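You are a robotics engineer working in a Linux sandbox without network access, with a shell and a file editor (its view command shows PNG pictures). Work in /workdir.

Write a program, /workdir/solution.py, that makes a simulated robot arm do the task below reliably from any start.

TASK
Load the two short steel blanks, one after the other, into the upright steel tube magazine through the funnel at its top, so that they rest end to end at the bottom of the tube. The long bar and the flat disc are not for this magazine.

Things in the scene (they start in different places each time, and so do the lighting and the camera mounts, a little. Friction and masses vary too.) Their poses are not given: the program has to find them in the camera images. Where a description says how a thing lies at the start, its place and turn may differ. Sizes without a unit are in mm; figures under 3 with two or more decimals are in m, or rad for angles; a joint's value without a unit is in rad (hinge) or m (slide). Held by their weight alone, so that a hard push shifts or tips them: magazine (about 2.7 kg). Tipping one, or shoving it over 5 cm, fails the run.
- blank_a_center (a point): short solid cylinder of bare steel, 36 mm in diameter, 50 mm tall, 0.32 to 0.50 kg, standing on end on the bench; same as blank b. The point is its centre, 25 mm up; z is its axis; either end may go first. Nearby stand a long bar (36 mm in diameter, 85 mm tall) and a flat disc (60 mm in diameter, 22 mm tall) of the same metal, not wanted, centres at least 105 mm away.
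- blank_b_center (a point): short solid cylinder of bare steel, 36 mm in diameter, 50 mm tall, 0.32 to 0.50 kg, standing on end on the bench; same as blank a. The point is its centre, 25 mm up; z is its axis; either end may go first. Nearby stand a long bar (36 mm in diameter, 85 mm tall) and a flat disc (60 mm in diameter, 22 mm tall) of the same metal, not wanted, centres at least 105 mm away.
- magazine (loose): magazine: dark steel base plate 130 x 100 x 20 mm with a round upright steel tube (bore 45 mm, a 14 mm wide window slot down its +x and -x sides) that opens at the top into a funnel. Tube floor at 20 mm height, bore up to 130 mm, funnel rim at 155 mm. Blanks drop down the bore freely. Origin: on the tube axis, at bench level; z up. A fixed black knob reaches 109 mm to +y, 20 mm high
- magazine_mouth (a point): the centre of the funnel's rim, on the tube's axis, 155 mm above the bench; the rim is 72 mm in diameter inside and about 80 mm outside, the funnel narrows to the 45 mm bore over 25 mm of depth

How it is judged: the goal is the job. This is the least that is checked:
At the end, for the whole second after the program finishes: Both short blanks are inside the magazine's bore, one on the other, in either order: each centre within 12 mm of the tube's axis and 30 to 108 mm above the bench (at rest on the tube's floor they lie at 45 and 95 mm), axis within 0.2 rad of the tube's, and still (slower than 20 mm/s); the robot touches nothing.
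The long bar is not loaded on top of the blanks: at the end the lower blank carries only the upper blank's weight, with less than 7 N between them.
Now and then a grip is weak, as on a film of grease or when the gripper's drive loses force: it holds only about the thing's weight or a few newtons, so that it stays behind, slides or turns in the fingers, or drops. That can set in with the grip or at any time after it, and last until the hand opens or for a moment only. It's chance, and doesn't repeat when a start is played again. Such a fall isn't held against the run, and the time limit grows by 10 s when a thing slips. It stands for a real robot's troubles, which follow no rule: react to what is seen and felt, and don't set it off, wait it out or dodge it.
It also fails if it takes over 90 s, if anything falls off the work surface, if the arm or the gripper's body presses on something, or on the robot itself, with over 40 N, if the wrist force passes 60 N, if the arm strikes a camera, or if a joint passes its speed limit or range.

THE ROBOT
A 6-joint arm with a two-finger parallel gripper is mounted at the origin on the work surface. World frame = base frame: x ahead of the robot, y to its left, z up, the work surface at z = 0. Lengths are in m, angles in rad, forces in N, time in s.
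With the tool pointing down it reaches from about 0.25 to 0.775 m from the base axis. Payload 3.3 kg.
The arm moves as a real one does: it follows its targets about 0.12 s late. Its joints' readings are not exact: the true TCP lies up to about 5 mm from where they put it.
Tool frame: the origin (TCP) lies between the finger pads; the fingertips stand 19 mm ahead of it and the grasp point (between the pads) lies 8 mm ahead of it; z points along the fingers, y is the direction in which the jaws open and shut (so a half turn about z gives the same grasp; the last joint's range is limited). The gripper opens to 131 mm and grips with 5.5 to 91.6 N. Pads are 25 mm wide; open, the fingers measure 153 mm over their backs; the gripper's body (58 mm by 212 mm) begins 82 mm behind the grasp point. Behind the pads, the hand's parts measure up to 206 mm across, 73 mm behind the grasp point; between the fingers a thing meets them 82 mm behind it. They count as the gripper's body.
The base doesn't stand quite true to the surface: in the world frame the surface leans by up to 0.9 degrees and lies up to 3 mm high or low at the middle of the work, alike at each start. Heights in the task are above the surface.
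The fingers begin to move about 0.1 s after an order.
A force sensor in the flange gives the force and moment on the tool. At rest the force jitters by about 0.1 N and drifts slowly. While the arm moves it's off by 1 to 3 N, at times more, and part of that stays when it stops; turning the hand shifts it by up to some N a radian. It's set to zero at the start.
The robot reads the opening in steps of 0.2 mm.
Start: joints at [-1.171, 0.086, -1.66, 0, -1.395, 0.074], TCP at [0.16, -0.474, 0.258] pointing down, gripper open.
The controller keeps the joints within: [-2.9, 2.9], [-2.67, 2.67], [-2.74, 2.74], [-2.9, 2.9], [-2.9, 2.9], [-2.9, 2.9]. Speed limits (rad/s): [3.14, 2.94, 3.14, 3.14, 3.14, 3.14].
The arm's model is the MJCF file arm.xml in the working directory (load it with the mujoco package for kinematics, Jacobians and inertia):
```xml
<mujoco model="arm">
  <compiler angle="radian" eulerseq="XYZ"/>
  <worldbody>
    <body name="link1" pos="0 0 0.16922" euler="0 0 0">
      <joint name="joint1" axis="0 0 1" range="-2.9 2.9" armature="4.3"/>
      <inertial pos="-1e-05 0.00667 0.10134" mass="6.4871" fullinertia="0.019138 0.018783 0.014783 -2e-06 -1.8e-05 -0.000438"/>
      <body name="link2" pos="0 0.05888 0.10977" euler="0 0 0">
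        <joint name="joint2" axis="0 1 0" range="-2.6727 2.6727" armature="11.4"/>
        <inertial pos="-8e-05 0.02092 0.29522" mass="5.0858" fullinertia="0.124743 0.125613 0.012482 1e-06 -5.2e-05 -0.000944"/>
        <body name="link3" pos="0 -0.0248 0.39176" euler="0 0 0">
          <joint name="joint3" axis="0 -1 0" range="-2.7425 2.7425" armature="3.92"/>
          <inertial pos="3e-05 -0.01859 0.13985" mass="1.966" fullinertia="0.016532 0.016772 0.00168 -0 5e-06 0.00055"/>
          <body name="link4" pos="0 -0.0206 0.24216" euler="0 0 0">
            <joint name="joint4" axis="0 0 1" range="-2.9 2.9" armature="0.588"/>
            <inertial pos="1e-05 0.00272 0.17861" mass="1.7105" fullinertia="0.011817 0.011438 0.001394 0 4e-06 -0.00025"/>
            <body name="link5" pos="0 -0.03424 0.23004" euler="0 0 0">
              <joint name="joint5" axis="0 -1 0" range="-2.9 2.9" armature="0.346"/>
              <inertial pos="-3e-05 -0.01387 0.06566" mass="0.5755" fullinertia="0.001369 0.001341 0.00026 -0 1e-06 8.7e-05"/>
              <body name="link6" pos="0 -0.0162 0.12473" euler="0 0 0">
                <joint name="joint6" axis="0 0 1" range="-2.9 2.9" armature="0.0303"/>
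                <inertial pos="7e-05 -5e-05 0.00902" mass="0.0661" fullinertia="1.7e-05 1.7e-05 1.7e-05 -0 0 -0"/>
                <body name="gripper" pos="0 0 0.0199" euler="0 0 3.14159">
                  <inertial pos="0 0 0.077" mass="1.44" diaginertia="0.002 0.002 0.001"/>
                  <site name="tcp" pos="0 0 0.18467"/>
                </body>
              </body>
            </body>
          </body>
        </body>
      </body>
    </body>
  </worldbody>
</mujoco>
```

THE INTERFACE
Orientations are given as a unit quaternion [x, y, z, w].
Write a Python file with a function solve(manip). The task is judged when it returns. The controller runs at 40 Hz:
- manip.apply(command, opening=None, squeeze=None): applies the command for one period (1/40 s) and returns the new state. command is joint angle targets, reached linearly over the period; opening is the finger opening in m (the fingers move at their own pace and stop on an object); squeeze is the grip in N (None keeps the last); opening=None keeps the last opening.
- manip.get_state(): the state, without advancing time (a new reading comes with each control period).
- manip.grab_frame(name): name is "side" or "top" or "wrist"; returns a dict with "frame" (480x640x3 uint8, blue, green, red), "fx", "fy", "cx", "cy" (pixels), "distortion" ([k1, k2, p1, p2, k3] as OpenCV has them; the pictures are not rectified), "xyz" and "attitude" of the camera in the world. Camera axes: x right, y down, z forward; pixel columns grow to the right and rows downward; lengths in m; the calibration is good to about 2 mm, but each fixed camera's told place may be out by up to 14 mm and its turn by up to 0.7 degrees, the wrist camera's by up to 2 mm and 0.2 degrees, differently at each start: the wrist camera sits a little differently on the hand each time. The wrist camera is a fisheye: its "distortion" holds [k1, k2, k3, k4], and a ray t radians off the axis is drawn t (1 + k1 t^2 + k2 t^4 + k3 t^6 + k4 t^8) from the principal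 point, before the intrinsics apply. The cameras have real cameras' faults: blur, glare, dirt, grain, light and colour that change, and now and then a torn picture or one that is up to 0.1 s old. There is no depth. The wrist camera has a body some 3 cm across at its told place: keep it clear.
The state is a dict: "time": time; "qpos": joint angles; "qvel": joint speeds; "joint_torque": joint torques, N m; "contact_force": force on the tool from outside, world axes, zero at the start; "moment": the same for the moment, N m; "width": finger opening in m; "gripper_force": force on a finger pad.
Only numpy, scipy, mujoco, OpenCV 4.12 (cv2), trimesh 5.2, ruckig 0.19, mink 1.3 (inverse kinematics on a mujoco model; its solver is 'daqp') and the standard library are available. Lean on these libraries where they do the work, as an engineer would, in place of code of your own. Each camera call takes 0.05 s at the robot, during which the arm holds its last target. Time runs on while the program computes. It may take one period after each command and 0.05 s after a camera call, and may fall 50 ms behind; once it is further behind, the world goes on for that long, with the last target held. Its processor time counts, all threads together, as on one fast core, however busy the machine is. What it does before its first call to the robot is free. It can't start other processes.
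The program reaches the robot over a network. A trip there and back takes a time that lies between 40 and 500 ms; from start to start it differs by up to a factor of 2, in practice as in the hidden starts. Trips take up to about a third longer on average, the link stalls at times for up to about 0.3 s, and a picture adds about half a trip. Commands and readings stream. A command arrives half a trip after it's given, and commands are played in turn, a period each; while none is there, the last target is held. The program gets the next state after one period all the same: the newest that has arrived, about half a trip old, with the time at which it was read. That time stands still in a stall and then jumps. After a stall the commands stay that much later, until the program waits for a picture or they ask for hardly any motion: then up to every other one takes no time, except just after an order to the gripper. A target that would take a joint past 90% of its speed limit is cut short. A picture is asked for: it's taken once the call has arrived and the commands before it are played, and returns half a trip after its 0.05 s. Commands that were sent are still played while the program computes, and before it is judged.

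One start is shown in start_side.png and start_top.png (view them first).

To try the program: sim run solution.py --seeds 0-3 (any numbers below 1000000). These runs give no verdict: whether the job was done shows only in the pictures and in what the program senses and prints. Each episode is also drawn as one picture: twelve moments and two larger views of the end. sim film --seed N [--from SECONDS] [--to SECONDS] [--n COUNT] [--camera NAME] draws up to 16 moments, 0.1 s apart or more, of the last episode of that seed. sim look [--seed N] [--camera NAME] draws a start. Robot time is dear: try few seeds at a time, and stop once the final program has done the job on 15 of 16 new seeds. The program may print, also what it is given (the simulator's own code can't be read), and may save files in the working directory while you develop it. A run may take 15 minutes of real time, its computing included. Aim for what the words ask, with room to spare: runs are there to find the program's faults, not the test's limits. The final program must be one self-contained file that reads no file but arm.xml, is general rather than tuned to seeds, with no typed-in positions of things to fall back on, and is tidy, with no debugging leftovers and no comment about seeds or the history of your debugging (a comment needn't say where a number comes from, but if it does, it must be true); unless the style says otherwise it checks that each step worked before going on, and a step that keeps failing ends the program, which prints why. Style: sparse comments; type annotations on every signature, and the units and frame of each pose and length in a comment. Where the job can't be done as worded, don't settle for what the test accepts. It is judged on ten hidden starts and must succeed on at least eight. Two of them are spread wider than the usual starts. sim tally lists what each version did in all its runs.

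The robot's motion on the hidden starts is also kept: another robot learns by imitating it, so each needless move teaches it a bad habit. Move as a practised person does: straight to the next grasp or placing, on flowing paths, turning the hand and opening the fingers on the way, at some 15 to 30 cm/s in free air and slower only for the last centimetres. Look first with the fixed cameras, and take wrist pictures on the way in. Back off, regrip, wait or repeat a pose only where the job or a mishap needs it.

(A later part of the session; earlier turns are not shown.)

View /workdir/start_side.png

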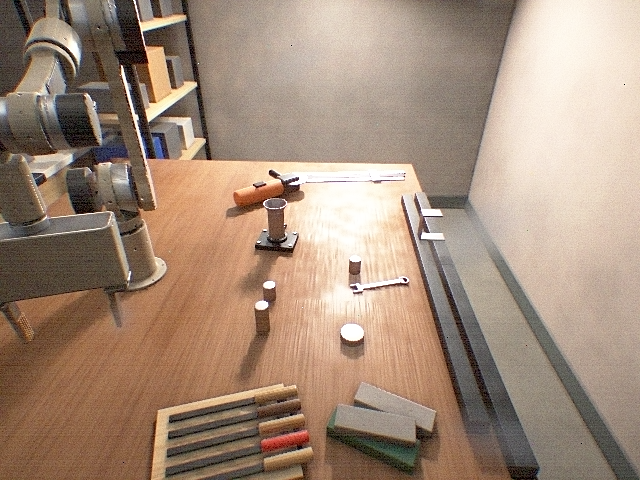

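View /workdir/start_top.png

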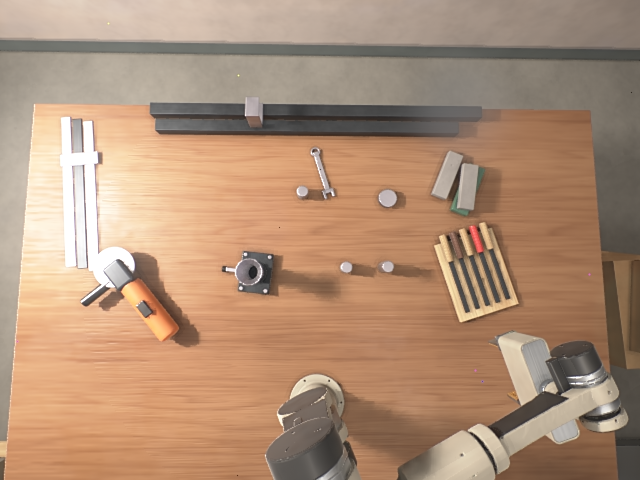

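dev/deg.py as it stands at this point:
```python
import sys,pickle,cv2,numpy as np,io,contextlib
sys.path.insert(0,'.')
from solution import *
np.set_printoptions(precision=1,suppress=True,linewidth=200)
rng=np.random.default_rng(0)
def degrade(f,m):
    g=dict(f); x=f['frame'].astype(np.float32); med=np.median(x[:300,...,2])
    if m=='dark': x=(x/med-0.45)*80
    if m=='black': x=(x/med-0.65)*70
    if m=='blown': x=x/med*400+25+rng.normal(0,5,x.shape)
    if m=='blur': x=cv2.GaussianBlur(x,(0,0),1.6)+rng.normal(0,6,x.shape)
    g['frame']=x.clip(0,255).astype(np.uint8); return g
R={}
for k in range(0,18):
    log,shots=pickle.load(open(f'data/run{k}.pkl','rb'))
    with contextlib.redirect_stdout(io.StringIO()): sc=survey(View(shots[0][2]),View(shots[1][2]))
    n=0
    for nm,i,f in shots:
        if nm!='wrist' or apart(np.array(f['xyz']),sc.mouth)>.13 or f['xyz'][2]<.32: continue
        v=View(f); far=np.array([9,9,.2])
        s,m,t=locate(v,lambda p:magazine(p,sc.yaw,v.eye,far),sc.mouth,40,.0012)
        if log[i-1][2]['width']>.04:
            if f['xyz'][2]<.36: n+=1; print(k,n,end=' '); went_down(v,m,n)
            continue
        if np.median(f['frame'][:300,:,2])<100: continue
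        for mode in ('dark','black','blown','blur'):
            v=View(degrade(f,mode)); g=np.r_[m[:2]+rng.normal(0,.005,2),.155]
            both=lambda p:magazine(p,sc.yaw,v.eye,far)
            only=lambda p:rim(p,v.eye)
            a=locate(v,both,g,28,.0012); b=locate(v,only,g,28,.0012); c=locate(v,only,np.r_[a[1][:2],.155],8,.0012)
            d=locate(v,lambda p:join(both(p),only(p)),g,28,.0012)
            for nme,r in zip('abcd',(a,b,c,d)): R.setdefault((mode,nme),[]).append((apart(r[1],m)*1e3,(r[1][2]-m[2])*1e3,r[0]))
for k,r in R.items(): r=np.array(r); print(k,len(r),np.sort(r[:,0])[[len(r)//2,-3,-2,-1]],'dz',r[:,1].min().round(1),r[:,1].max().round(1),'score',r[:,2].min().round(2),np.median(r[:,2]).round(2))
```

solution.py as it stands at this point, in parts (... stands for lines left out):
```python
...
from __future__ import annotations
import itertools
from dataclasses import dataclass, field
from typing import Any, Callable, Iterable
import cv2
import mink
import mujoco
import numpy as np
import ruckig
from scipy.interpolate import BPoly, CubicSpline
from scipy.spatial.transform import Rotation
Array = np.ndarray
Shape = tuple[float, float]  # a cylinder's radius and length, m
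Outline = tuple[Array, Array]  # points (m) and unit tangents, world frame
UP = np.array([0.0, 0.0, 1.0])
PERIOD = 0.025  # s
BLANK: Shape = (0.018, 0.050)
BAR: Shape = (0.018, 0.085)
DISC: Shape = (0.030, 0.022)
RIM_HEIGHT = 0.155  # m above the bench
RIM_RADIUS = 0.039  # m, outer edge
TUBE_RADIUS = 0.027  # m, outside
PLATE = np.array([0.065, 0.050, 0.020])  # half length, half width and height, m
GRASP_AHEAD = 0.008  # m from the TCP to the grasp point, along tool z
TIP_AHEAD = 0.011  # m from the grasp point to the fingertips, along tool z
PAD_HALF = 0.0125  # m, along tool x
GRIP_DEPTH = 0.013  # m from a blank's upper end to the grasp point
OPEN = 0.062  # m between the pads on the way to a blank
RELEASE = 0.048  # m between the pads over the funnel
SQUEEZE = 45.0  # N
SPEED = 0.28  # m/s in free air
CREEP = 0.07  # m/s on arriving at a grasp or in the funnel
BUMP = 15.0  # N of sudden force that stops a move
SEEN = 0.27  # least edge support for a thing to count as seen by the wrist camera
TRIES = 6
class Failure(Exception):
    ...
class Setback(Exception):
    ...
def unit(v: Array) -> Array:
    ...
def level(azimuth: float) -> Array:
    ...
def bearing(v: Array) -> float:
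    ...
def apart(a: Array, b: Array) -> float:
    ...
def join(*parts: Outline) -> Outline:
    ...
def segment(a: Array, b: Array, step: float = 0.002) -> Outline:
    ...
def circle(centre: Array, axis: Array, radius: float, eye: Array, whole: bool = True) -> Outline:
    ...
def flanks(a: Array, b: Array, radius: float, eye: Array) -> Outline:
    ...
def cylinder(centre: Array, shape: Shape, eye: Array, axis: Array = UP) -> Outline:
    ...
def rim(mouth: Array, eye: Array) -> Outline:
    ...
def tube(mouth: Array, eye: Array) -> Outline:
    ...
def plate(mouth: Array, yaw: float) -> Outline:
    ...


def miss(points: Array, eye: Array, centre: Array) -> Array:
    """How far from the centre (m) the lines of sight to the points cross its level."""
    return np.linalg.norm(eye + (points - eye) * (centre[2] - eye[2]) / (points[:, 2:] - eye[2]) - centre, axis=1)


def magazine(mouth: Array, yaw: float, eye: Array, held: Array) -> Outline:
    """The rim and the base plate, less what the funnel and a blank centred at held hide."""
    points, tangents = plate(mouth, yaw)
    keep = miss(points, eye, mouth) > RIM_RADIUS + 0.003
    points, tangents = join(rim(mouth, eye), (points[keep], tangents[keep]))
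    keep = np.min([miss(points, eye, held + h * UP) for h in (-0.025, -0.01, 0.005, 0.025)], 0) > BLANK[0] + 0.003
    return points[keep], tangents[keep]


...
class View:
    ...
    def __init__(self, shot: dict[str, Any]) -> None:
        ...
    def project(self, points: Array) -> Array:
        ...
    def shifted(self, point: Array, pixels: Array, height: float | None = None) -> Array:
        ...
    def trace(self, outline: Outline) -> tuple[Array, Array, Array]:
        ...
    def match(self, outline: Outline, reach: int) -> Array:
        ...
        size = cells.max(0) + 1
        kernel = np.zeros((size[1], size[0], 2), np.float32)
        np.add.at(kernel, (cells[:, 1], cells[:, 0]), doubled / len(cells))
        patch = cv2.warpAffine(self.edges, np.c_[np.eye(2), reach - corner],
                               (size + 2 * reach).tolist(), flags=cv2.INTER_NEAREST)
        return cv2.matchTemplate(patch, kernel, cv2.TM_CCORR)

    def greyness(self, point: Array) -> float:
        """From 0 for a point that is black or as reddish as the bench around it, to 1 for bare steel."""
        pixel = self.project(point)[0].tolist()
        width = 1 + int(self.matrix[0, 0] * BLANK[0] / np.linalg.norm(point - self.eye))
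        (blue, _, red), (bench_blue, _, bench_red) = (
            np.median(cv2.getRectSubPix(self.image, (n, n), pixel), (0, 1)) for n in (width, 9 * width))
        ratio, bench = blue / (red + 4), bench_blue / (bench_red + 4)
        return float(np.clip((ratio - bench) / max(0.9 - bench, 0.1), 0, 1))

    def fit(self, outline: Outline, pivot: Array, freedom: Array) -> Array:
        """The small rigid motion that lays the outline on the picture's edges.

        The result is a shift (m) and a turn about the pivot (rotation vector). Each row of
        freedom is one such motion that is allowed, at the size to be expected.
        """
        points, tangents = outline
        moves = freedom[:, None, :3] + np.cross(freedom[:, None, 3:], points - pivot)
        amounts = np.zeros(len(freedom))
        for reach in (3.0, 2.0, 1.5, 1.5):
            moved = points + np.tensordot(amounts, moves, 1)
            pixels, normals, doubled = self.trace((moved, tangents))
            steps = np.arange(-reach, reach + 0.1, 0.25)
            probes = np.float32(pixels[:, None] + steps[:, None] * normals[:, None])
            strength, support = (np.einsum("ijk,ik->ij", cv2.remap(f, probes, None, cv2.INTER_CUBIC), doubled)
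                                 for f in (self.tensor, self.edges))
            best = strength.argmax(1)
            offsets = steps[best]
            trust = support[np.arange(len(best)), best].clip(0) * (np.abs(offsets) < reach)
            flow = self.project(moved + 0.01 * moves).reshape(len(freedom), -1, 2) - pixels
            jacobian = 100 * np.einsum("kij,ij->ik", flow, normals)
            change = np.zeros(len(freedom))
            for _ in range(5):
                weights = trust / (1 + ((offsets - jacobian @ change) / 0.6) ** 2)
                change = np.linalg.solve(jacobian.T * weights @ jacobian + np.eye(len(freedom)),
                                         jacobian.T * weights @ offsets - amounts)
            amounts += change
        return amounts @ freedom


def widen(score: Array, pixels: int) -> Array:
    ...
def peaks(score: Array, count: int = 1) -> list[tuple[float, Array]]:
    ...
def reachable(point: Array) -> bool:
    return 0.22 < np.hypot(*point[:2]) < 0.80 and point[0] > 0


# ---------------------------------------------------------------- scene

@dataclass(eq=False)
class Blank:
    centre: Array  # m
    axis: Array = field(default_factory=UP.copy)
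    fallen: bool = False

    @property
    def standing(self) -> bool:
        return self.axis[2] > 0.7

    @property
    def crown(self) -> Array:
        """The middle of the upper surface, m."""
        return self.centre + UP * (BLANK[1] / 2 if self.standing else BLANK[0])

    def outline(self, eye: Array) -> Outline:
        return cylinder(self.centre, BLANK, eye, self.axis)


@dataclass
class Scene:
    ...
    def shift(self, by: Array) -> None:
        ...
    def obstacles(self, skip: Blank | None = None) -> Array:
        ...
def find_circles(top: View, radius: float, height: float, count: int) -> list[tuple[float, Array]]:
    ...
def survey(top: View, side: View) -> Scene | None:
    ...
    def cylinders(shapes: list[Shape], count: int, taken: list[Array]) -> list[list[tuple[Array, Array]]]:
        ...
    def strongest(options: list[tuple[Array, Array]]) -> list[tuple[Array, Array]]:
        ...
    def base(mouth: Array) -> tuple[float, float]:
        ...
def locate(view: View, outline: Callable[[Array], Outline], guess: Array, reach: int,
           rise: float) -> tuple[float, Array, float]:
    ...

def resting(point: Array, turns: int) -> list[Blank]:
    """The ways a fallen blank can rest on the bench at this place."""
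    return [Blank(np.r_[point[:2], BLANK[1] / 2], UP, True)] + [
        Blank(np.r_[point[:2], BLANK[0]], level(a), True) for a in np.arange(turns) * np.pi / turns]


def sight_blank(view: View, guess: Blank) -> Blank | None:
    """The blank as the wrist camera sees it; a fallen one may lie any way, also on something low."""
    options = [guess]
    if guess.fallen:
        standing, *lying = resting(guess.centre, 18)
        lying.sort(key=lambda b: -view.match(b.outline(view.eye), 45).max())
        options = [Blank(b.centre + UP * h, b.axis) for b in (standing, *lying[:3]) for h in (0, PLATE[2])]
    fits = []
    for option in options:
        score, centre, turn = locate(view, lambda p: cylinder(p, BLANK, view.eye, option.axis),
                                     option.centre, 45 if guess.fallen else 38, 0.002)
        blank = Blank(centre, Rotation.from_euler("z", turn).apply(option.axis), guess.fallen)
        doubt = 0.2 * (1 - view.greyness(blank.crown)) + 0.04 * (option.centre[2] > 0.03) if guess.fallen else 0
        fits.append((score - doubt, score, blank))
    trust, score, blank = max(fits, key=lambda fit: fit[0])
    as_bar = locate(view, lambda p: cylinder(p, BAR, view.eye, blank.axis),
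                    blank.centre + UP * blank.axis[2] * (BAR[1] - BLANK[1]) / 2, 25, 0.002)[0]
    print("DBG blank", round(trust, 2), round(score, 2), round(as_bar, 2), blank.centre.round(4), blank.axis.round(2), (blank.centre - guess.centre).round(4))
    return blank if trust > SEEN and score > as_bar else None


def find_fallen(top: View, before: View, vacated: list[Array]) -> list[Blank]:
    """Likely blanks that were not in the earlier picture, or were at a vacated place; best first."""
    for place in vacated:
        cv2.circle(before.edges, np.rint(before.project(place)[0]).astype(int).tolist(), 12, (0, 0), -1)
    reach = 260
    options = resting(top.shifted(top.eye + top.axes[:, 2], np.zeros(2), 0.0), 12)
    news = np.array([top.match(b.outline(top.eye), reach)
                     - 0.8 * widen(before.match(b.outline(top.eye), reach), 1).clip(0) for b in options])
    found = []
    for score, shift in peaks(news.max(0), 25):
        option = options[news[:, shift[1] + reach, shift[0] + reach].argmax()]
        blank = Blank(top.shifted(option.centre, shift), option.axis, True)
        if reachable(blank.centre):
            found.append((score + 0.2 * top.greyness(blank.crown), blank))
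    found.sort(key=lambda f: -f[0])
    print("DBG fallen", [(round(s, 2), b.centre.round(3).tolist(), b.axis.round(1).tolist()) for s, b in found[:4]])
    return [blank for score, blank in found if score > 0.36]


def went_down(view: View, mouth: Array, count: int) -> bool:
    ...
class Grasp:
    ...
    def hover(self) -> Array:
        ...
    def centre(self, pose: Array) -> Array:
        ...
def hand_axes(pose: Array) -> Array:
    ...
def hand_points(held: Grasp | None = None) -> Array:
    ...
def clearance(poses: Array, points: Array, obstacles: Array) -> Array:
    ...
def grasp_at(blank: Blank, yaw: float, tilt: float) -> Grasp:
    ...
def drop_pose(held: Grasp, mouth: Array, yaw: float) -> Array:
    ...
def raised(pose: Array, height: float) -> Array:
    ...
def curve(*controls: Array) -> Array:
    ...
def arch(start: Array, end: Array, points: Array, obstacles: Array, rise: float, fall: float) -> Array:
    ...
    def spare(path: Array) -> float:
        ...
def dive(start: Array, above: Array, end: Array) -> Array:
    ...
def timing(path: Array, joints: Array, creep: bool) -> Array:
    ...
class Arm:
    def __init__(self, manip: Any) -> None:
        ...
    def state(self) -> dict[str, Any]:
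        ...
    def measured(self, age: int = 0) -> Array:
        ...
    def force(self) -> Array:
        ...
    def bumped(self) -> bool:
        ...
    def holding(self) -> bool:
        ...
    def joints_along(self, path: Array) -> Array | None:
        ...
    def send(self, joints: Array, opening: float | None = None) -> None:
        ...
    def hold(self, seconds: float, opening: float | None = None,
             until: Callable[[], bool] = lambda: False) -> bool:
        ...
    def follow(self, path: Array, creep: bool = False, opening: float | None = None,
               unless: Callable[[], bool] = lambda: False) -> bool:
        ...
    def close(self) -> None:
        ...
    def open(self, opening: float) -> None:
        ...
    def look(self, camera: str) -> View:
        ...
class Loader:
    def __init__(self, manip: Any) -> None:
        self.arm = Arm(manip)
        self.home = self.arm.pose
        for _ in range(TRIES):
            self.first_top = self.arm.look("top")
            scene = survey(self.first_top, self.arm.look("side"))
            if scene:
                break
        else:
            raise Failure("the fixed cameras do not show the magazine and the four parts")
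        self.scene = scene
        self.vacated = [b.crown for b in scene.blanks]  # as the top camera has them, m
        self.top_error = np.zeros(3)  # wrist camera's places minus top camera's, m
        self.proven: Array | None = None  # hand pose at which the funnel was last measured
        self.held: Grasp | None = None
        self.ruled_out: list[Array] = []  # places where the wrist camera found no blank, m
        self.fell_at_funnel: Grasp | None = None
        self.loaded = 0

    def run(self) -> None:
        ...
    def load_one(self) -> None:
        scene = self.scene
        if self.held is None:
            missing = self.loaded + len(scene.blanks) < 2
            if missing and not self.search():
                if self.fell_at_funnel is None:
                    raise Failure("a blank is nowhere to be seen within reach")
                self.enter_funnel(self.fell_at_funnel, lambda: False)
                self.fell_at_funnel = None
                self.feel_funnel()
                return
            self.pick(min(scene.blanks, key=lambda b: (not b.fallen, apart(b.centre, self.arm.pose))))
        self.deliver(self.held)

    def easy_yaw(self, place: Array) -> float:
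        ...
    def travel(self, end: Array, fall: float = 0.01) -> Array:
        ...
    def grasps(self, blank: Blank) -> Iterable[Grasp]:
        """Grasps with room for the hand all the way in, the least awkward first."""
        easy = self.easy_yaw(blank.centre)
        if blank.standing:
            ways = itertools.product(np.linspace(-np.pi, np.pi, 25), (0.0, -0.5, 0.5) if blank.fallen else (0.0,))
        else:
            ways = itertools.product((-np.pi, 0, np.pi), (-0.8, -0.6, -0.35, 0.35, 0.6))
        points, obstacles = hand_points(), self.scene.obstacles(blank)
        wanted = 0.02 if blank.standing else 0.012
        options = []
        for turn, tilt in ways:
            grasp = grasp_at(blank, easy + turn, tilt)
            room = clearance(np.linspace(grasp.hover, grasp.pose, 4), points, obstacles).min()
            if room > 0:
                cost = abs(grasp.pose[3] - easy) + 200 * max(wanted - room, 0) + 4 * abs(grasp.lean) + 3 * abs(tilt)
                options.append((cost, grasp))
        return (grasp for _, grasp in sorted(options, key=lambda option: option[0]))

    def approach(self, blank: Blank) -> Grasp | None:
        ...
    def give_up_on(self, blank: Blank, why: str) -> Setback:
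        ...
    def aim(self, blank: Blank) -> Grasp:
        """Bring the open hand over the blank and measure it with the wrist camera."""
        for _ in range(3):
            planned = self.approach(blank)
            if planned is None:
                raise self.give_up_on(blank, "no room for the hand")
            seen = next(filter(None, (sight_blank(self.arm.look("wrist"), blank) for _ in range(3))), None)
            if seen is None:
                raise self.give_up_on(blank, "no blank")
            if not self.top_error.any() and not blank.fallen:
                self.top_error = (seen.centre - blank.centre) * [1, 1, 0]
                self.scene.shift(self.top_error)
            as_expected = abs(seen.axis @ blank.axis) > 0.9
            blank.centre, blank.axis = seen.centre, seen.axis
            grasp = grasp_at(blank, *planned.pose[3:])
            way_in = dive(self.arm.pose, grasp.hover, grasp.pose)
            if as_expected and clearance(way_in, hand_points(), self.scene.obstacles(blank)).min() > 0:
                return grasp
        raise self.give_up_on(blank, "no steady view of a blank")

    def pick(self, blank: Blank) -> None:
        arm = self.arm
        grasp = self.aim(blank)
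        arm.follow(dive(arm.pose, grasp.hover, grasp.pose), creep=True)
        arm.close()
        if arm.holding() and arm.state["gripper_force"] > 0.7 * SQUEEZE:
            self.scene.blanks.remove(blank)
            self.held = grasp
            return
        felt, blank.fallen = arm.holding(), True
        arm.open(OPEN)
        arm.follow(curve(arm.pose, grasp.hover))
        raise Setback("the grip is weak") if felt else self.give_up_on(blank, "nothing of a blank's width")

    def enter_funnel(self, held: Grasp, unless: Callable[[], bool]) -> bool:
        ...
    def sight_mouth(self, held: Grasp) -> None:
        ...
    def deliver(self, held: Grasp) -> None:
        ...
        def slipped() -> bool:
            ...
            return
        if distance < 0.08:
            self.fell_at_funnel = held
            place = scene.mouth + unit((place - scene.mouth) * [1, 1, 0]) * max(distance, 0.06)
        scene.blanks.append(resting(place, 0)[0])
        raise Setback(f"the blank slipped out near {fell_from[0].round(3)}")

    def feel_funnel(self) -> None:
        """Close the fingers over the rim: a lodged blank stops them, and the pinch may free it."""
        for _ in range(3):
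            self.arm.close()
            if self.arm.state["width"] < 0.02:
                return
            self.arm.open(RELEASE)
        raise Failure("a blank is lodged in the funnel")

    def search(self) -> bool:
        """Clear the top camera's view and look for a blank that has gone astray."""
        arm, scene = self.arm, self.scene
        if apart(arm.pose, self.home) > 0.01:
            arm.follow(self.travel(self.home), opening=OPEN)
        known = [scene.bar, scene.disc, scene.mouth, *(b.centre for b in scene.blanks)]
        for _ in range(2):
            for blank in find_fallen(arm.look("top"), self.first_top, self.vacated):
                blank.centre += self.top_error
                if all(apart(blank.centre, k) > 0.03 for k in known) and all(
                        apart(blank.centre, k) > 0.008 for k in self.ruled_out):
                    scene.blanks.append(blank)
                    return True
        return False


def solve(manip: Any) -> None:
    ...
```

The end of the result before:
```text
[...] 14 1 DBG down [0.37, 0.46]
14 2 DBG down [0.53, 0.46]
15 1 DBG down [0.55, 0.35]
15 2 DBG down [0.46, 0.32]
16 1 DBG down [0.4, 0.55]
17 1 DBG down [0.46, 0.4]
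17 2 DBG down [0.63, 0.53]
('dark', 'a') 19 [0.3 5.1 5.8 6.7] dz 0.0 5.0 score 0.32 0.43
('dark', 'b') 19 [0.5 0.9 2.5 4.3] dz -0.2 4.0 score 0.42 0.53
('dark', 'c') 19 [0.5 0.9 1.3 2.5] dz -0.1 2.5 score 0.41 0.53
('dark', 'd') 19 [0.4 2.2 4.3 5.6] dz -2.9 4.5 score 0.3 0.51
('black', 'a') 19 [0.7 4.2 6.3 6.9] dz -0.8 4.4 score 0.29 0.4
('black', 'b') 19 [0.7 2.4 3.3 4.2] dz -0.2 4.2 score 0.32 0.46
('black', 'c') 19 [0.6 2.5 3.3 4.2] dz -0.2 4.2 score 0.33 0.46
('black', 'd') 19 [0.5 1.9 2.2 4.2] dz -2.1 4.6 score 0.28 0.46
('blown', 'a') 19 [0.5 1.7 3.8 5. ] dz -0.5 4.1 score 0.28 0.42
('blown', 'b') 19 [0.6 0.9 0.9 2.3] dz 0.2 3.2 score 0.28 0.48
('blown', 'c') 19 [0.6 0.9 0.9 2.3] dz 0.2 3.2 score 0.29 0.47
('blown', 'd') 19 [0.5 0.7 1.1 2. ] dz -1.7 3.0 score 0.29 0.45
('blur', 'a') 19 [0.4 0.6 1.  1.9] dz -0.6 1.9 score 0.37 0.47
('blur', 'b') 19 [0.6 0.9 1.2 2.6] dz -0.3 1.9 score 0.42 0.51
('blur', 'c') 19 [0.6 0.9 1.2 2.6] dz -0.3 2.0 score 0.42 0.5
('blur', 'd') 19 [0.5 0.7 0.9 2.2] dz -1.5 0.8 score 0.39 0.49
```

```bash
cd /workdir; python - <<'E'
s=open('solution.py').read()
def rep(a,b):
    global s
    assert s.count(a)==1,(s.count(a),a)
    s=s.replace(a,b)
def between(a,b,new):
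    global s
    i=s.index(a); j=s.index(b,i); s=s[:i]+new+s[j:]
between("def magazine(","# ------",'''def magazine(mouth: Array, yaw: float, eye: Array) -> Outline:
    """The rim, and those edges of the base plate that the funnel does not hide."""
    points, tangents = plate(mouth, yaw)
    keep = miss(points, eye, mouth) > RIM_RADIUS + 0.003
    return join(rim(mouth, eye), (points[keep], tangents[keep]))


''')
between("    def greyness(","    def fit(self",'''    def greyness(self, points: Array) -> float:
        """From 0 if one of the points is black or as reddish as the bench around, to 1 for bare steel."""
        pixels = self.project(points)
        width = 1 + int(self.matrix[0, 0] * 0.01 / np.linalg.norm(points[0] - self.eye))

        def blueness(pixel: Array, size: int) -> float:
            blue, _, red = np.median(cv2.getRectSubPix(self.image, (size, size), pixel.tolist()), (0, 1))
            return blue / (red + 4)

        bench = blueness(pixels[0], 15 * width)
        return float(np.clip((min(blueness(p, width) for p in pixels) - bench) / max(0.9 - bench, 0.1), 0, 1))

''')
between("    @property\n    def crown","    def outline(self",'''    @property
    def crown(self) -> Array:
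        """Points of the surface that face up, m."""
        if self.standing:
            return self.centre + [UP * BLANK[1] / 2 + 0.01 * level(a) for a in np.arange(4) * np.pi / 2]
        return self.centre + UP * BLANK[0] + np.outer([0.01, -0.01], self.axis)

''')
rep("    fallen: bool = False\n","    fallen: bool = False\n    blocked: list[float] = field(default_factory=list)  # hand yaws at which the fingers met something\n")
rep("[b.crown for b in scene.blanks]","[b.crown.mean(0) for b in scene.blanks]")
rep("def sight_blank(view: View, guess: Blank) -> Blank | None:","def sight_blank(view: View, guess: Blank, bar: Array) -> Blank | None:")
between("    trust, score, blank = max(fits","def find_fallen",'''    trust, score, blank = max(fits, key=lambda fit: fit[0])
    print("DBG blank", round(trust, 2), round(score, 2), blank.centre.round(4), blank.axis.round(2), (blank.centre - guess.centre).round(4))
    if blank.standing or apart(blank.centre, bar) < BAR[1]:
        longer = blank.centre + UP * blank.axis[2] * (BAR[1] - BLANK[1]) / 2
        if locate(view, lambda p: cylinder(p, BAR, view.eye, blank.axis), longer, 25, 0.002)[0] > score:
            return None
    return blank if trust > SEEN else None


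def sight_mouth(view: View, guess: Array, yaw: float) -> tuple[float, Array]:
    """Edge support and place of the mouth. Shadows blur the plate's edges, so the rim has the last word."""
    rough = locate(view, lambda p: magazine(p, yaw, view.eye), np.r_[guess[:2], RIM_HEIGHT], 28, 0.0012)[1]
    return locate(view, lambda p: rim(p, view.eye), np.r_[rough[:2], RIM_HEIGHT], 9, 0.0012)[:2]


''')
rep('''sight_blank(self.arm.look("wrist"), blank) for _ in range(3))), None)''','''sight_blank(self.arm.look("wrist"), blank, self.scene.bar) for _ in range(3))), None)''')
rep('''            seen = next(filter(None, (sight_blank(self.arm.look("wrist"), blank, self.scene.bar) for _ in range(3))), None)
''','''            sightings = (sight_blank(self.arm.look("wrist"), blank, self.scene.bar) for _ in range(3))
            seen = next(filter(None, sightings), None)
''')
rep('''                options.append((cost, grasp))''','''                options.append((cost + 3 * sum(np.cos(grasp.pose[3] - y) ** 2 for y in blank.blocked), grasp))''')
rep('''        arm.follow(dive(arm.pose, grasp.hover, grasp.pose), creep=True)
''','''        try:
            arm.follow(dive(arm.pose, grasp.hover, grasp.pose), creep=True)
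        except Setback:
            blank.fallen = True
            blank.blocked.append(grasp.pose[3])
            raise
''')
between("        felt, blank.fallen","    def feel_funnel",'''        weak, blank.fallen = arm.holding(), True
        arm.open(OPEN)
        arm.follow(curve(arm.pose, grasp.hover))
        raise Setback("the grip is weak") if weak else self.give_up_on(blank, "nothing of a blank's width")

    def enter_funnel(self, held: Grasp, unless: Callable[[], bool] = lambda: False) -> bool:
        """Move to the drop pose, with a picture on the way in unless the last one still holds."""
        arm, scene = self.arm, self.scene
        if self.proven is not None and abs(self.proven[4] - held.lean) < 0.01:
            drop = drop_pose(held, scene.mouth, self.proven[3])
            entry = raised(drop, 0.045)
            path = np.vstack([self.travel(entry, 0.06), curve(entry, drop)[1:]])
            if arm.joints_along(path) is not None:
                return arm.follow(path, creep=True, unless=unless)
        for turn in sorted(np.linspace(-np.pi, np.pi, 13), key=abs):
            drop = drop_pose(held, scene.mouth, self.easy_yaw(scene.mouth) + turn)
            # Short of the funnel, the blank hides little of the rim and cannot fall across it.
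            sideways = level(drop[3] + np.pi / 2)
            short = np.copysign(0.058, sideways @ (arm.pose - drop)[:3]) * sideways - 0.015 * level(drop[3])
            hover = raised(drop, 0.058) + np.r_[short, 0, 0]
            path = self.travel(hover)
            if arm.joints_along(np.vstack([path, drop])) is not None:
                break
        else:
            raise Failure("the hand cannot bring the blank upright to the funnel")
        if not arm.follow(path, unless=unless) or arm.hold(0.15, until=unless):
            return False
        self.measure_mouth()
        drop = drop_pose(held, scene.mouth, drop[3])
        return arm.follow(dive(arm.pose, raised(drop, 0.058), drop), creep=True, unless=unless)

    def measure_mouth(self) -> None:
        sightings = []
        for needed in (0.38, 0.33, SEEN, SEEN, SEEN):
            sightings.append(sight_mouth(self.arm.look("wrist"), self.scene.mouth, self.scene.yaw))
            score, mouth = max(sightings, key=lambda sighting: sighting[0])
            print("DBG mouth", round(score, 2), mouth.round(4), (mouth - self.scene.mouth).round(4))
            if score > needed:
                self.scene.mouth, self.proven = mouth, self.arm.pose
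                return
        raise Failure("the wrist camera does not show the funnel")

    def deliver(self, held: Grasp) -> None:
        arm, scene = self.arm, self.scene
        fell_from: list[Array] = []

        def slipped() -> bool:
            if not fell_from and not arm.holding():
                fell_from.append(held.centre(arm.measured(3)))
            return bool(fell_from)

        arrived = self.enter_funnel(held, slipped)
        self.held, self.ruled_out = None, []
        if not arrived:
            place = fell_from[0]
            distance = apart(place, scene.mouth)
            if distance > 0.013:
                if distance < 0.08:
                    self.fell_at_funnel = held
                    place = scene.mouth + unit((place - scene.mouth) * [1, 1, 0]) * max(distance, 0.06)
                scene.blanks.append(resting(place, 0)[0])
                raise Setback(f"the blank slipped out near {fell_from[0].round(3)}")
            print("the blank slipped out into the funnel")
            arm.follow(curve(arm.pose, drop_pose(held, scene.mouth, arm.pose[3])), creep=True, opening=RELEASE)
        arm.open(RELEASE)
        if not went_down(arm.look("wrist"), scene.mouth, self.loaded + 1):
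            self.feel_funnel()

''')
rep("self.enter_funnel(self.fell_at_funnel, lambda: False)","self.enter_funnel(self.fell_at_funnel)")
rep('''                if all(apart(blank.centre, k) > 0.03 for k in known) and all(
                        apart(blank.centre, k) > 0.008 for k in self.ruled_out):
''','''                if (all(apart(blank.centre, k) > 0.03 for k in known) and apart(blank.centre, self.home) > 0.22
                        and sum(apart(blank.centre, k) < 0.02 for k in self.ruled_out) < 2):
''')
open('solution.py','w').write(s)
E
cat > dev/cls.py <<'E'
import sys,pickle,cv2,numpy as np,io,contextlib
sys.path.insert(0,'.')
from solution import *
exec(open('dev/deg.py').read().split('R={}')[0])
def q(f,*a):
    with contextlib.redirect_stdout(io.StringIO()) as o: r=f(*a)
    return r,o.getvalue().split()[2:4]
far=np.array([9,9,0.]); R={}
for k in list(range(0,14)):
    log,shots=pickle.load(open(f'data/run{k}.pkl','rb')); sc=q(survey,View(shots[0][2]),View(shots[1][2]))[0]
    f=shots[2][2]; v=View(f); b=min(sc.blanks,key=lambda b:apart(b.centre,sc.mouth*0+[.16,-.47,0])); t=q(sight_blank,v,b,far)[0]
    for mode in ('none','dark','blown'):
        if mode!='none' and np.median(f['frame'][:300,:,2])<100: continue
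        v=View(degrade(f,mode)); g=Blank(t.centre+np.r_[rng.normal(0,.01,2),0],UP,True)
        r,o=q(sight_blank,v,g,far); g.fallen=False; r2,o2=q(sight_blank,v,g,far)
        e,oe=q(sight_blank,v,Blank(t.centre+unit(t.centre*[1,1,0])*.0+[.0,-.085,0],UP,True),far)
        print(k,mode,o,r and (r.standing,((r.centre-t.centre)*1e3).round(1)),o2,r2 and ((r2.centre-t.centre)*1e3).round(1),'EMPTY',oe,e and (e.standing,round(apart(e.centre,t.centre),3)))
for k,js,c in [(21,(1,2,3),[.6334,.2081,.017]),(18,(1,2,3),[.4828,.2174,.0184]),(20,(1,2,4),[.388,.2338,.019]),(19,(1,),[.3625,-.0152,.0161]),(16,(4,),[.6223,.2288,.0167])]:
    w=[f for n,i,f in pickle.load(open(f'data/run{k}.pkl','rb'))[1] if n=='wrist']
    for j in js:
        r,o=q(sight_blank,View(w[j]),Blank(c+np.r_[rng.normal(0,.006,2),0],UP,True),far); print('lying',k,j,o,r and (r.standing,((r.centre-c)*1e3).round(1),r.axis.round(2).tolist()))
E
python dev/cls.py
```

```text
0 none ['0.36', '0.36'] (np.True_, array([0. , 0. , 0.1])) ['0.36', '0.36'] [-0.1  0.1 -0.5] EMPTY ['0.02', '0.22'] None
1 none ['0.49', '0.49'] (np.True_, array([ 0.,  0., -0.])) ['0.51', '0.51'] [-0.2  0.2 -0.6] EMPTY ['0.21', '0.41'] None
1 dark ['0.49', '0.49'] (np.True_, array([ 0. ,  0.1, -0.1])) ['0.5', '0.5'] [-0.2  0.2 -0.8] EMPTY ['0.33', '0.33'] (np.False_, 0.085)
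1 blown ['0.08', '0.28'] None ['0.05', '0.05'] None EMPTY ['-0.09', '0.11'] None
2 none ['0.49', '0.49'] (np.True_, array([ 0.,  0., -0.])) ['0.49', '0.49'] [-0.1  0.1 -0.6] EMPTY ['0.19', '0.4'] None
2 dark ['0.44', '0.44'] (np.True_, array([ 0.1, -0.1,  0.2])) ['0.45', '0.45'] [-0.1  0.1 -0.4] EMPTY ['0.17', '0.41'] None
2 blown ['0.48', '0.48'] (np.True_, array([ 0.5,  0.7, -1. ])) ['0.47', '0.47'] [ 0.4  0.9 -1.6] EMPTY ['0.34', '0.42'] (np.False_, 0.089)
3 none ['0.55', '0.56'] (np.True_, array([-0.,  0., -0.])) ['0.57', '0.57'] [-0.3  0.2 -1. ] EMPTY ['0.13', '0.32'] None
3 dark ['0.47', '0.53'] (np.True_, array([-0.1,  0.1,  0. ])) ['0.55', '0.55'] [-0.3  0.2 -0.9] EMPTY ['0.11', '0.3'] None
3 blown ['0.45', '0.45'] (np.True_, array([ 0.4, -0.1, -1.1])) ['0.45', '0.45'] [ 0.  -0.2 -2. ] EMPTY ['0.22', '0.3'] None
4 none ['0.44', '0.46'] (np.True_, array([0., 0., 0.])) ['0.48', '0.48'] [-0.1  0.1 -0.6] EMPTY ['0.09', '0.29'] None
5 none ['0.51', '0.51'] (np.True_, array([0. , 0.1, 0.1])) ['0.52', '0.52'] [-0.2  0.3 -0.9] EMPTY ['0.17', '0.37'] None
5 dark ['0.47', '0.47'] (np.True_, array([-0.1,  0.2,  0.1])) ['0.5', '0.5'] [-0.3  0.3 -0.9] EMPTY ['0.13', '0.33'] None
5 blown ['0.5', '0.5'] (np.True_, array([ 0.4,  0.2, -1.2])) ['0.5', '0.5'] [ 0.2  0.3 -2. ] EMPTY ['0.2', '0.4'] None
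6 none ['0.59', '0.59'] (np.True_, array([-0.,  0., -0.])) ['0.62', '0.62'] [-0.7  0.1 -2.9] EMPTY ['0.08', '0.28'] None
6 dark ['0.58', '0.58'] (np.True_, array([-0. ,  0. ,  0.1])) ['0.62', '0.62'] [-0.7  0.2 -2.7] EMPTY ['0.07', '0.27'] None
6 blown ['0.16', '0.36'] None ['0.2', '0.2'] None EMPTY ['-0.04', '0.16'] None
7 none ['0.46', '0.46'] (np.True_, array([-0. ,  0. , -0.1])) ['0.48', '0.48'] [-0.4  0.1 -1.2] EMPTY ['0.06', '0.26'] None
7 dark ['0.45', '0.45'] (np.True_, array([-0. ,  0.1, -0.2])) ['0.46', '0.46'] [-0.4  0.2 -1.5] EMPTY ['0.05', '0.24'] None
7 blown ['-0.1', '0.1'] None ['0.03', '0.03'] None EMPTY ['0.03', '0.22'] None
8 none ['0.6', '0.6'] (np.True_, array([-0. ,  0. ,  0.2])) ['0.62', '0.62'] [-0.2  0.5 -1.4] EMPTY ['0.05', '0.25'] None
8 dark ['0.58', '0.58'] (np.True_, array([-0.1,  0.2,  0.1])) ['0.59', '0.59'] [-0.3  0.6 -1.4] EMPTY ['0.05', '0.24'] None
8 blown ['0.28', '0.35'] (np.True_, array([1.8, 0.9, 0.3])) ['0.36', '0.36'] [ 1.5  1.2 -0.8] EMPTY ['0.09', '0.22'] None
9 none ['0.48', '0.48'] (np.True_, array([0. , 0. , 0.1])) ['0.49', '0.49'] [-0.2  0.1 -0.6] EMPTY ['0.14', '0.31'] None
9 dark ['0.44', '0.44'] (np.True_, array([-0. ,  0.1,  0.2])) ['0.46', '0.46'] [-0.1  0.3 -0.4] EMPTY ['0.16', '0.32'] None
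9 blown ['0.25', '0.25'] None ['0.34', '0.34'] [ 0.4  0.1 -1.5] EMPTY ['0.17', '0.3'] None
10 none ['0.53', '0.53'] (np.True_, array([ 0. , -0. ,  0.1])) ['0.53', '0.53'] [-0.1  0.2 -0.9] EMPTY ['0.09', '0.29'] None
10 dark ['0.53', '0.53'] (np.True_, array([-0.1,  0.2,  0.1])) ['0.54', '0.54'] [-0.2  0.5 -0.9] EMPTY ['0.08', '0.28'] None
10 blown ['0.1', '0.26'] None ['0.26', '0.26'] None EMPTY ['0.1', '0.27'] None
11 none ['0.4', '0.4'] (np.True_, array([-0.1, -0.1,  0. ])) ['0.41', '0.41'] [-0.2  0.1 -0.7] EMPTY ['0.03', '0.27'] None
12 none ['0.53', '0.53'] (np.True_, array([ 0., -0.,  0.])) ['0.56', '0.56'] [-0.1  0.2 -1. ] EMPTY ['0.26', '0.45'] None
12 dark ['0.53', '0.53'] (np.True_, array([-0. ,  0.1,  0. ])) ['0.55', '0.55'] [-0.1  0.3 -0.9] EMPTY ['0.22', '0.44'] None
12 blown ['0.44', '0.44'] (np.True_, array([ 1.6,  0.5, -0.8])) ['0.44', '0.44'] [ 1.5  0.7 -1.6] EMPTY ['0.39', '0.43'] (np.False_, 0.101)
13 none ['0.61', '0.61'] (np.True_, array([-0., -0., -0.])) ['0.63', '0.63'] [-0.3  0.2 -1.1] EMPTY ['0.44', '0.45'] (np.False_, 0.08)
13 dark ['0.6', '0.6'] (np.True_, array([-0. ,  0.1,  0.1])) ['0.62', '0.62'] [-0.3  0.3 -1.2] EMPTY ['0.4', '0.42'] (np.False_, 0.081)
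13 blown ['0.28', '0.33'] (np.False_, array([-54.3,  24.6,  13.9])) ['0.39', '0.39'] [ 0.4 -0.1 -0.7] EMPTY ['0.31', '0.31'] (np.False_, 0.136)
lying 21 1 ['0.4', '0.42'] (np.False_, array([-0.1, -0. , -0.1]), [0.37, 0.93, 0.0])
lying 21 2 ['0.43', '0.44'] (np.False_, array([-0.1, -0.1, -0.2]), [0.37, 0.93, 0.0])
lying 21 3 ['0.42', '0.42'] (np.False_, array([-1. , -2.5, -0.7]), [0.39, 0.92, 0.0])
lying 18 1 ['0.29', '0.29'] (np.False_, array([-0.1,  0.4, -0.2]), [0.06, 1.0, 0.0])
lying 18 2 ['0.37', '0.37'] (np.False_, array([ 0. ,  0.1, -0.1]), [0.06, 1.0, 0.0])
lying 18 3 ['0.36', '0.36'] (np.False_, array([-0.1,  0.4, -0.6]), [0.07, 1.0, 0.0])
lying 20 1 ['0.33', '0.33'] (np.False_, array([-0.6,  1.6, -0.9]), [-0.1, 1.0, 0.0])
lying 20 2 ['0.42', '0.42'] (np.False_, array([ 0.3, -0. ,  0.1]), [-0.12, 0.99, 0.0])
lying 20 4 ['0.32', '0.32'] (np.False_, array([ 0.1,  2. , -2.6]), [-0.1, 0.99, 0.0])
lying 19 1 ['0.32', '0.41'] (np.False_, array([-0.1,  0.1,  0.1]), [-0.58, 0.81, 0.0])
lying 16 4 ['0.45', '0.45'] (np.False_, array([0. , 0.1, 0. ]), [-0.75, 0.66, 0.0])
```

```bash
cd /workdir; python - <<'E'
s=open('solution.py').read()
def rep(a,b):
    global s
    assert s.count(a)==1,(s.count(a),a)
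    s=s.replace(a,b)
rep('''        bench = blueness(pixels[0], 15 * width)
        return float(np.clip((min(blueness(p, width) for p in pixels) - bench) / max(0.9 - bench, 0.1), 0, 1))
''','''        spot, bench = min(blueness(p, width) for p in pixels), blueness(pixels[0], 15 * width)
        return float(np.clip(1 - (0.9 - spot) / max(0.9 - bench, 0.1), 0, 1))
''')
rep("guess: Blank, bar: Array) ->","guess: Blank, bar: Array, needed: float) ->")
rep("return blank if trust > SEEN else None","return blank if trust > needed else None")
rep('''            sightings = (sight_blank(self.arm.look("wrist"), blank, self.scene.bar) for _ in range(3))
''','''            sightings = (sight_blank(self.arm.look("wrist"), blank, self.scene.bar, needed)
                         for needed in ((SEEN,) * 3 if blank.fallen else (SEEN, SEEN, 0.22, 0.18)))
''')
open('solution.py','w').write(s)
E
cat solution.py dev/rec.py dev/lay.py > dev/try.py; sim run dev/try.py --seeds 18-20 | cut -c1-250
cat > dev/fdrop.py <<'E'

_D={}
_init=Loader.__init__
def _i(self,m): _init(self,m); _D['L']=self
Loader.__init__=_i
def _hook(s,q,o):
    L=_D.get('L')
    if L is None: return o
    if 't' not in _D and L.held:
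        if 'r' not in _D:
            _D['r']={0:.066,1:.030,2:.008}[int(_os.environ.get('X',len([x for x in _os.listdir('data') if x.startswith('tok')])))%3]
            open(f"data/tok{len([x for x in _os.listdir('data') if x.startswith('tok')])}",'w').close()
        if apart(L.arm.pose,L.scene.mouth)<_D['r']: _D['t']=len(s.log); print('FORCED',_D['r']); return .040
    if 't' in _D and len(s.log)-_D['t']==7: return 0.0
    return o
E
cat solution.py dev/rec.py dev/fdrop.py > dev/try.py; for s in 22 23 24; do sim run dev/try.py --seeds $s | cut -c1-250; done
```

```text
seed 18: ran (35.54 s, 0.41 s of it while the program computed)
  peaks (forces smoothed over 0.04 s; joint_speed as a share of its limit): {'wrist_N': 6.6, 'joint_speed': 0.6}
  printed:
    DBG survey 6.704488 1.6246238
    DBG blank 0.44 0.44 [ 0.5573 -0.2235  0.0241] [0. 0. 1.] [-0.0073 -0.0067 -0.0009]
    LAID [ 0.638  0.214  0.075  1.183 -1.4  ]
    laid
    DBG fallen [(0.95, [0.436, -0.009, 0.025], [0.0, 0.0, 1.0]), (0.42, [0.616, 0.172, 0.025], [0.0, 0.0, 1.0]), (0.42, [0.635, 0.209, 0.025], [0.0, 0.0, 1.0]), (0.38, [0.137, -0.689, 0.018], [-0.5, 0.9, 0.0])]
    DBG blank 0.49 0.49 [0.6326 0.2074 0.0169] [0.38 0.93 0.  ] [ 0.0239  0.0419 -0.0081]
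    DBG blank 0.41 0.41 [0.6322 0.2055 0.0163] [0.39 0.92 0.  ] [-0.0004 -0.0018 -0.0006]
    DBG mouth 0.73 [0.4224 0.1555 0.1543] [-0.0018  0.0016 -0.0007]
    DBG down [0.16]
    blank 1 is loaded
    DBG blank 0.54 0.54 [ 0.4278 -0.0172  0.0242] [0. 0. 1.] [-0.0042 -0.0007 -0.0008]
    DBG mouth 0.65 [0.4216 0.1551 0.1524] [-0.0009 -0.0004 -0.0019]
    DBG down [0.34, 0.19]
    blank 2 is loaded
    saved run 23
seed 19: ran (34.94 s, 0.27 s of it while the program computed)
  peaks (forces smoothed over 0.04 s; joint_speed as a share of its limit): {'wrist_N': 8.0, 'joint_speed': 0.61}
  printed:
    DBG survey 6.6140265 1.367278
    DBG blank 0.48 0.48 [0.4425 0.004  0.0235] [0. 0. 1.] [-0.0132 -0.0132 -0.0015]
    LAID [ 0.488  0.226  0.075  1.486 -1.4  ]
    laid
    DBG fallen [(0.77, [0.704, -0.122, 0.025], [0.0, 0.0, 1.0]), (0.55, [0.496, 0.236, 0.018], [0.0, 1.0, 0.0]), (0.37, [0.182, -0.622, 0.025], [0.0, 0.0, 1.0]), (0.31, [0.088, -0.586, 0.018], [-0.9, 0.5, 0.0])]
    DBG blank 0.34 0.34 [0.4825 0.2172 0.0184] [0.08 1.   0.  ] [-0.0007 -0.0058  0.0004]
    DBG mouth 0.62 [0.4271 0.3381 0.1534] [ 0.0056  0.0016 -0.0016]
    DBG down [0.16]
    blank 1 is loaded
    DBG blank 0.48 0.48 [ 0.6866 -0.1354  0.0246] [0. 0. 1.] [-0.0018 -0.0026 -0.0004]
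    DBG mouth 0.56 [0.4276 0.3382 0.1538] [0.0005 0.     0.0004]
    DBG down [0.16, 0.37]
    blank 2 is loaded
    saved run 22
seed 20: ran (34.53 s, 0.6 s of it while the program computed)
  peaks (forces smoothed over 0.04 s; joint_speed as a share of its limit): {'wrist_N': 6.37, 'joint_speed': 0.61}
  printed:
    DBG survey 7.1221457 1.6333199
    DBG blank 0.51 0.51 [ 0.4077 -0.2978  0.0242] [0. 0. 1.] [-0.0031  0.0156 -0.0008]
    LAID [ 0.386  0.244  0.075  1.673 -1.4  ]
    laid
    DBG blank 0.08 0.32 [0.4094 0.1983 0.0463] [0. 0. 1.] [ 0.023  -0.046   0.0213]
    DBG blank 0.05 0.25 [0.4306 0.1975 0.018 ] [0.83 0.56 0.  ] [ 0.0442 -0.0469 -0.007 ]
    DBG blank 0.07 0.27 [0.4331 0.2447 0.0176] [1.   0.03 0.  ] [ 0.0466  0.0004 -0.0074]
    no blank near [0.386 0.244 0.025]
    DBG fallen [(0.97, [0.548, -0.2, 0.025], [0.0, 0.0, 1.0]), (0.93, [0.416, -0.308, 0.025], [0.0, 0.0, 1.0]), (0.36, [0.183, -0.603, 0.025], [0.0, 0.0, 1.0]), (0.34, [0.631, -0.091, 0.025], [0.0, 0.0, 1.0])]
    DBG blank 0.49 0.49 [ 0.4139 -0.2863  0.0244] [0. 0. 1.] [ 0.0005  0.006  -0.0006]
    DBG mouth 0.62 [0.542  0.2535 0.1512] [-0.0017 -0.0039 -0.0038]
    DBG down [0.36, 0.23]
    blank 1 is loaded
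    DBG blank 0.48 0.48 [ 0.5442 -0.185   0.0244] [0. 0. 1.] [ 0.0007 -0.0024 -0.0006]
    DBG down [0.53, 0.3]
    blank 2 is loaded
    saved run 24
seed 18 drawn, picture: /workdir/pics/film_41_18.png
seed 19 drawn, picture: /workdir/pics/film_41_19.png
seed 20 drawn, picture: /workdir/pics/film_41_20.png
3 run
seed 22: ran (54.38 s, 1.57 s of it while the program computed)
  peaks (forces smoothed over 0.04 s; joint_speed as a share of its limit): {'wrist_N': 6.72, 'joint_speed': 0.48}
  printed:
    DBG survey 7.5132127 1.6816607
    DBG blank 0.39 0.39 [ 0.506  -0.3161  0.0254] [0. 0. 1.] [0.0054 0.0019 0.0004]
    FORCED 0.066
    DBG mouth 0.46 [0.5942 0.2277 0.1541] [-0.0055  0.0036 -0.0009]
    the blank slipped out near [0.595 0.117 0.215]
    DBG blank 0.18 0.38 [0.5759 0.1348 0.0162] [-0.01  1.    0.  ] [-0.0187  0.0176 -0.0088]
    DBG blank 0.17 0.36 [0.5759 0.1339 0.0164] [-0.02  1.    0.  ] [-0.0187  0.0167 -0.0086]
    DBG blank 0.16 0.36 [0.598  0.1368 0.0176] [-0.2   0.98  0.  ] [ 0.0034  0.0196 -0.0074]
    no blank near [0.595 0.117 0.025]
    DBG fallen [(0.95, [0.42, -0.124, 0.025], [0.0, 0.0, 1.0]), (0.52, [0.643, -0.007, 0.018], [-0.5, 0.9, 0.0]), (0.36, [0.152, -0.581, 0.018], [-0.9, 0.5, 0.0]), (0.35, [0.503, -0.313, 0.018], [-0.3, 1.0, 0.0])]
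    DBG blank 0.41 0.41 [ 0.6431 -0.0017  0.0168] [-0.51  0.86  0.  ] [-0.0058  0.0034 -0.0012]
    DBG blank 0.36 0.36 [0.6405 0.0017 0.0162] [-0.52  0.85  0.  ] [-0.0026  0.0035 -0.0006]
    DBG blank 0.37 0.37 [ 0.6142 -0.037   0.0181] [0.89 0.45 0.  ] [-0.0263 -0.0387  0.0019]
    no steady view of a blank near [ 0.614 -0.037  0.018]
    DBG fallen [(0.95, [0.42, -0.124, 0.025], [0.0, 0.0, 1.0]), (0.53, [0.643, -0.007, 0.018], [-0.5, 0.9, 0.0]), (0.35, [0.503, -0.313, 0.018], [-0.3, 1.0, 0.0]), (0.27, [0.163, 0.16, 0.018], [1.0, 0.0, 0.0])]
    DBG blank 0.37 0.37 [ 0.6432 -0.0014  0.0172] [-0.5   0.87  0.  ] [-0.0057  0.0037 -0.0008]
    DBG blank 0.35 0.35 [0.6403 0.002  0.0166] [-0.53  0.85  0.  ] [-0.0029  0.0034 -0.0006]
    DBG blank 0.33 0.33 [ 0.6176 -0.044   0.0189] [0.92 0.39 0.  ] [-0.0227 -0.0461  0.0023]
    no steady view of a blank near [ 0.618 -0.044  0.019]
    DBG fallen [(0.93, [0.42, -0.124, 0.025], [0.0, 0.0, 1.0]), (0.55, [0.643, -0.007, 0.018], [-0.5, 0.9, 0.0]), (0.34, [0.503, -0.313, 0.018], [-0.3, 1.0, 0.0]), (0.3, [0.063, -0.611, 0.018], [-0.9, 0.5, 0.0])]
    DBG blank 0.36 0.36 [ 0.6431 -0.0015  0.0172] [-0.5   0.87  0.  ] [-0.0058  0.0036 -0.0008]
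    DBG blank 0.36 0.36 [ 0.6431 -0.0019  0.0169] [-0.5   0.87  0.  ] [-0.     -0.0004 -0.0002]
    DBG blank 0.32 0.32 [ 0.6188 -0.0552  0.0186] [0.94 0.35 0.  ] [-0.0242 -0.0532  0.0016]
    no steady view of a blank near [ 0.619 -0.055  0.019]
    DBG fallen [(0.94, [0.42, -0.124, 0.025], [0.0, 0.0, 1.0]), (0.55, [0.643, -0.007, 0.018], [-0.5, 0.9, 0.0]), (0.35, [0.503, -0.313, 0.018], [-0.3, 1.0, 0.0]), (0.33, [0.152, -0.581, 0.018], [-0.9, 0.5, 0.0])]
    DBG blank 0.37 0.37 [ 0.6428 -0.0017  0.0171] [-0.5   0.87  0.  ] [-0.0061  0.0034 -0.0009]
    DBG blank 0.36 0.36 [0.6401 0.002  0.0167] [-0.51  0.86  0.  ] [-0.0026  0.0037 -0.0004]
    DBG blank 0.34 0.34 [ 0.6211 -0.0578  0.0182] [0.93 0.37 0.  ] [-0.019  -0.0598  0.0015]
    no steady view of a blank near [ 0.621 -0.058  0.018]
    stopped: blank 1 failed 6 times
    saved run 25
seed 22 drawn, picture: /workdir/pics/film_42_22.png
1 run
seed 23: stopped at 25.94 s: the force at the wrist passed 60 N (25.94 s, 0.53 s of it while the program computed)
  peaks (forces smoothed over 0.04 s; joint_speed as a share of its limit): {'wrist_N': 60.34, 'joint_speed': 0.61}
  printed:
    DBG survey 6.927374 1.494391
    DBG blank 0.23 0.23 [ 0.5465 -0.2338  0.0254] [0. 0. 1.] [ 0.0154 -0.0353  0.0004]
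    DBG blank 0.3 0.3 [ 0.5463 -0.2327  0.0244] [0. 0. 1.] [ 0.0152 -0.0342 -0.0006]
    nothing of a blank's width near [ 0.546 -0.233  0.024]
    DBG fallen [(0.9, [0.526, -0.199, 0.025], [0.0, 0.0, 1.0]), (0.89, [0.619, -0.127, 0.025], [0.0, 0.0, 1.0]), (0.26, [0.634, -0.263, 0.025], [0.0, 0.0, 1.0]), (0.25, [0.151, -0.586, 0.018], [-0.9, 0.5, 0.0])]
    DBG blank 0.33 0.33 [ 0.5111 -0.1786  0.0179] [0.84 0.54 0.  ] [-0.0304  0.055  -0.0071]
    DBG blank 0.66 0.66 [ 0.5253 -0.1868  0.0231] [0. 0. 1.] [ 0.0142 -0.0082  0.0053]
    DBG blank 0.62 0.62 [ 0.5255 -0.1866  0.0216] [0. 0. 1.] [ 0.0002  0.0002 -0.0016]
    DBG mouth 0.55 [0.5545 0.2855 0.1529] [-0.0196  0.0455 -0.0021]
    FORCED 0.03
    the blank slipped out into the funnel
    DBG down [0.43, 0.67]
    blank 1 is loaded
    DBG blank 0.23 0.23 [ 0.6429 -0.1493  0.0249] [0. 0. 1.] [ 0.0091  0.0089 -0.0001]
    DBG blank 0.21 0.21 [ 0.643  -0.1491  0.0247] [0. 0. 1.] [ 0.0091  0.0092 -0.0003]
    DBG blank 0.21 0.21 [ 0.6448 -0.1486  0.0254] [0. 0. 1.] [0.0109 0.0097 0.0004]
    DBG blank 0.22 0.22 [ 0.6433 -0.149   0.0246] [0. 0. 1.] [ 0.0094  0.0093 -0.0004]
    saved run 26
seed 23 drawn, picture: /workdir/pics/film_43_23.png
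1 run
seed 24: ran (18.72 s, 0.07 s of it while the program computed)
  peaks (forces smoothed over 0.04 s; joint_speed as a share of its limit): {'wrist_N': 7.23, 'joint_speed': 0.2}
  printed:
    DBG survey 6.9195924 1.6676245
    DBG blank 0.58 0.58 [ 0.5247 -0.0429  0.0222] [0. 0. 1.] [ 0.01   -0.0153 -0.0028]
    DBG mouth 0.59 [0.4622 0.2546 0.1529] [ 0.      0.0057 -0.0021]
    FORCED 0.008
    the blank slipped out into the funnel
    DBG down [0.47, 0.4]
    blank 1 is loaded
    DBG blank 0.61 0.61 [ 0.6452 -0.077   0.0221] [0. 0. 1.] [ 0.0005 -0.0016 -0.0029]
    DBG down [0.48, 0.43]
    blank 2 is loaded
    saved run 27
seed 24 drawn, picture: /workdir/pics/film_44_24.png
1 run
```

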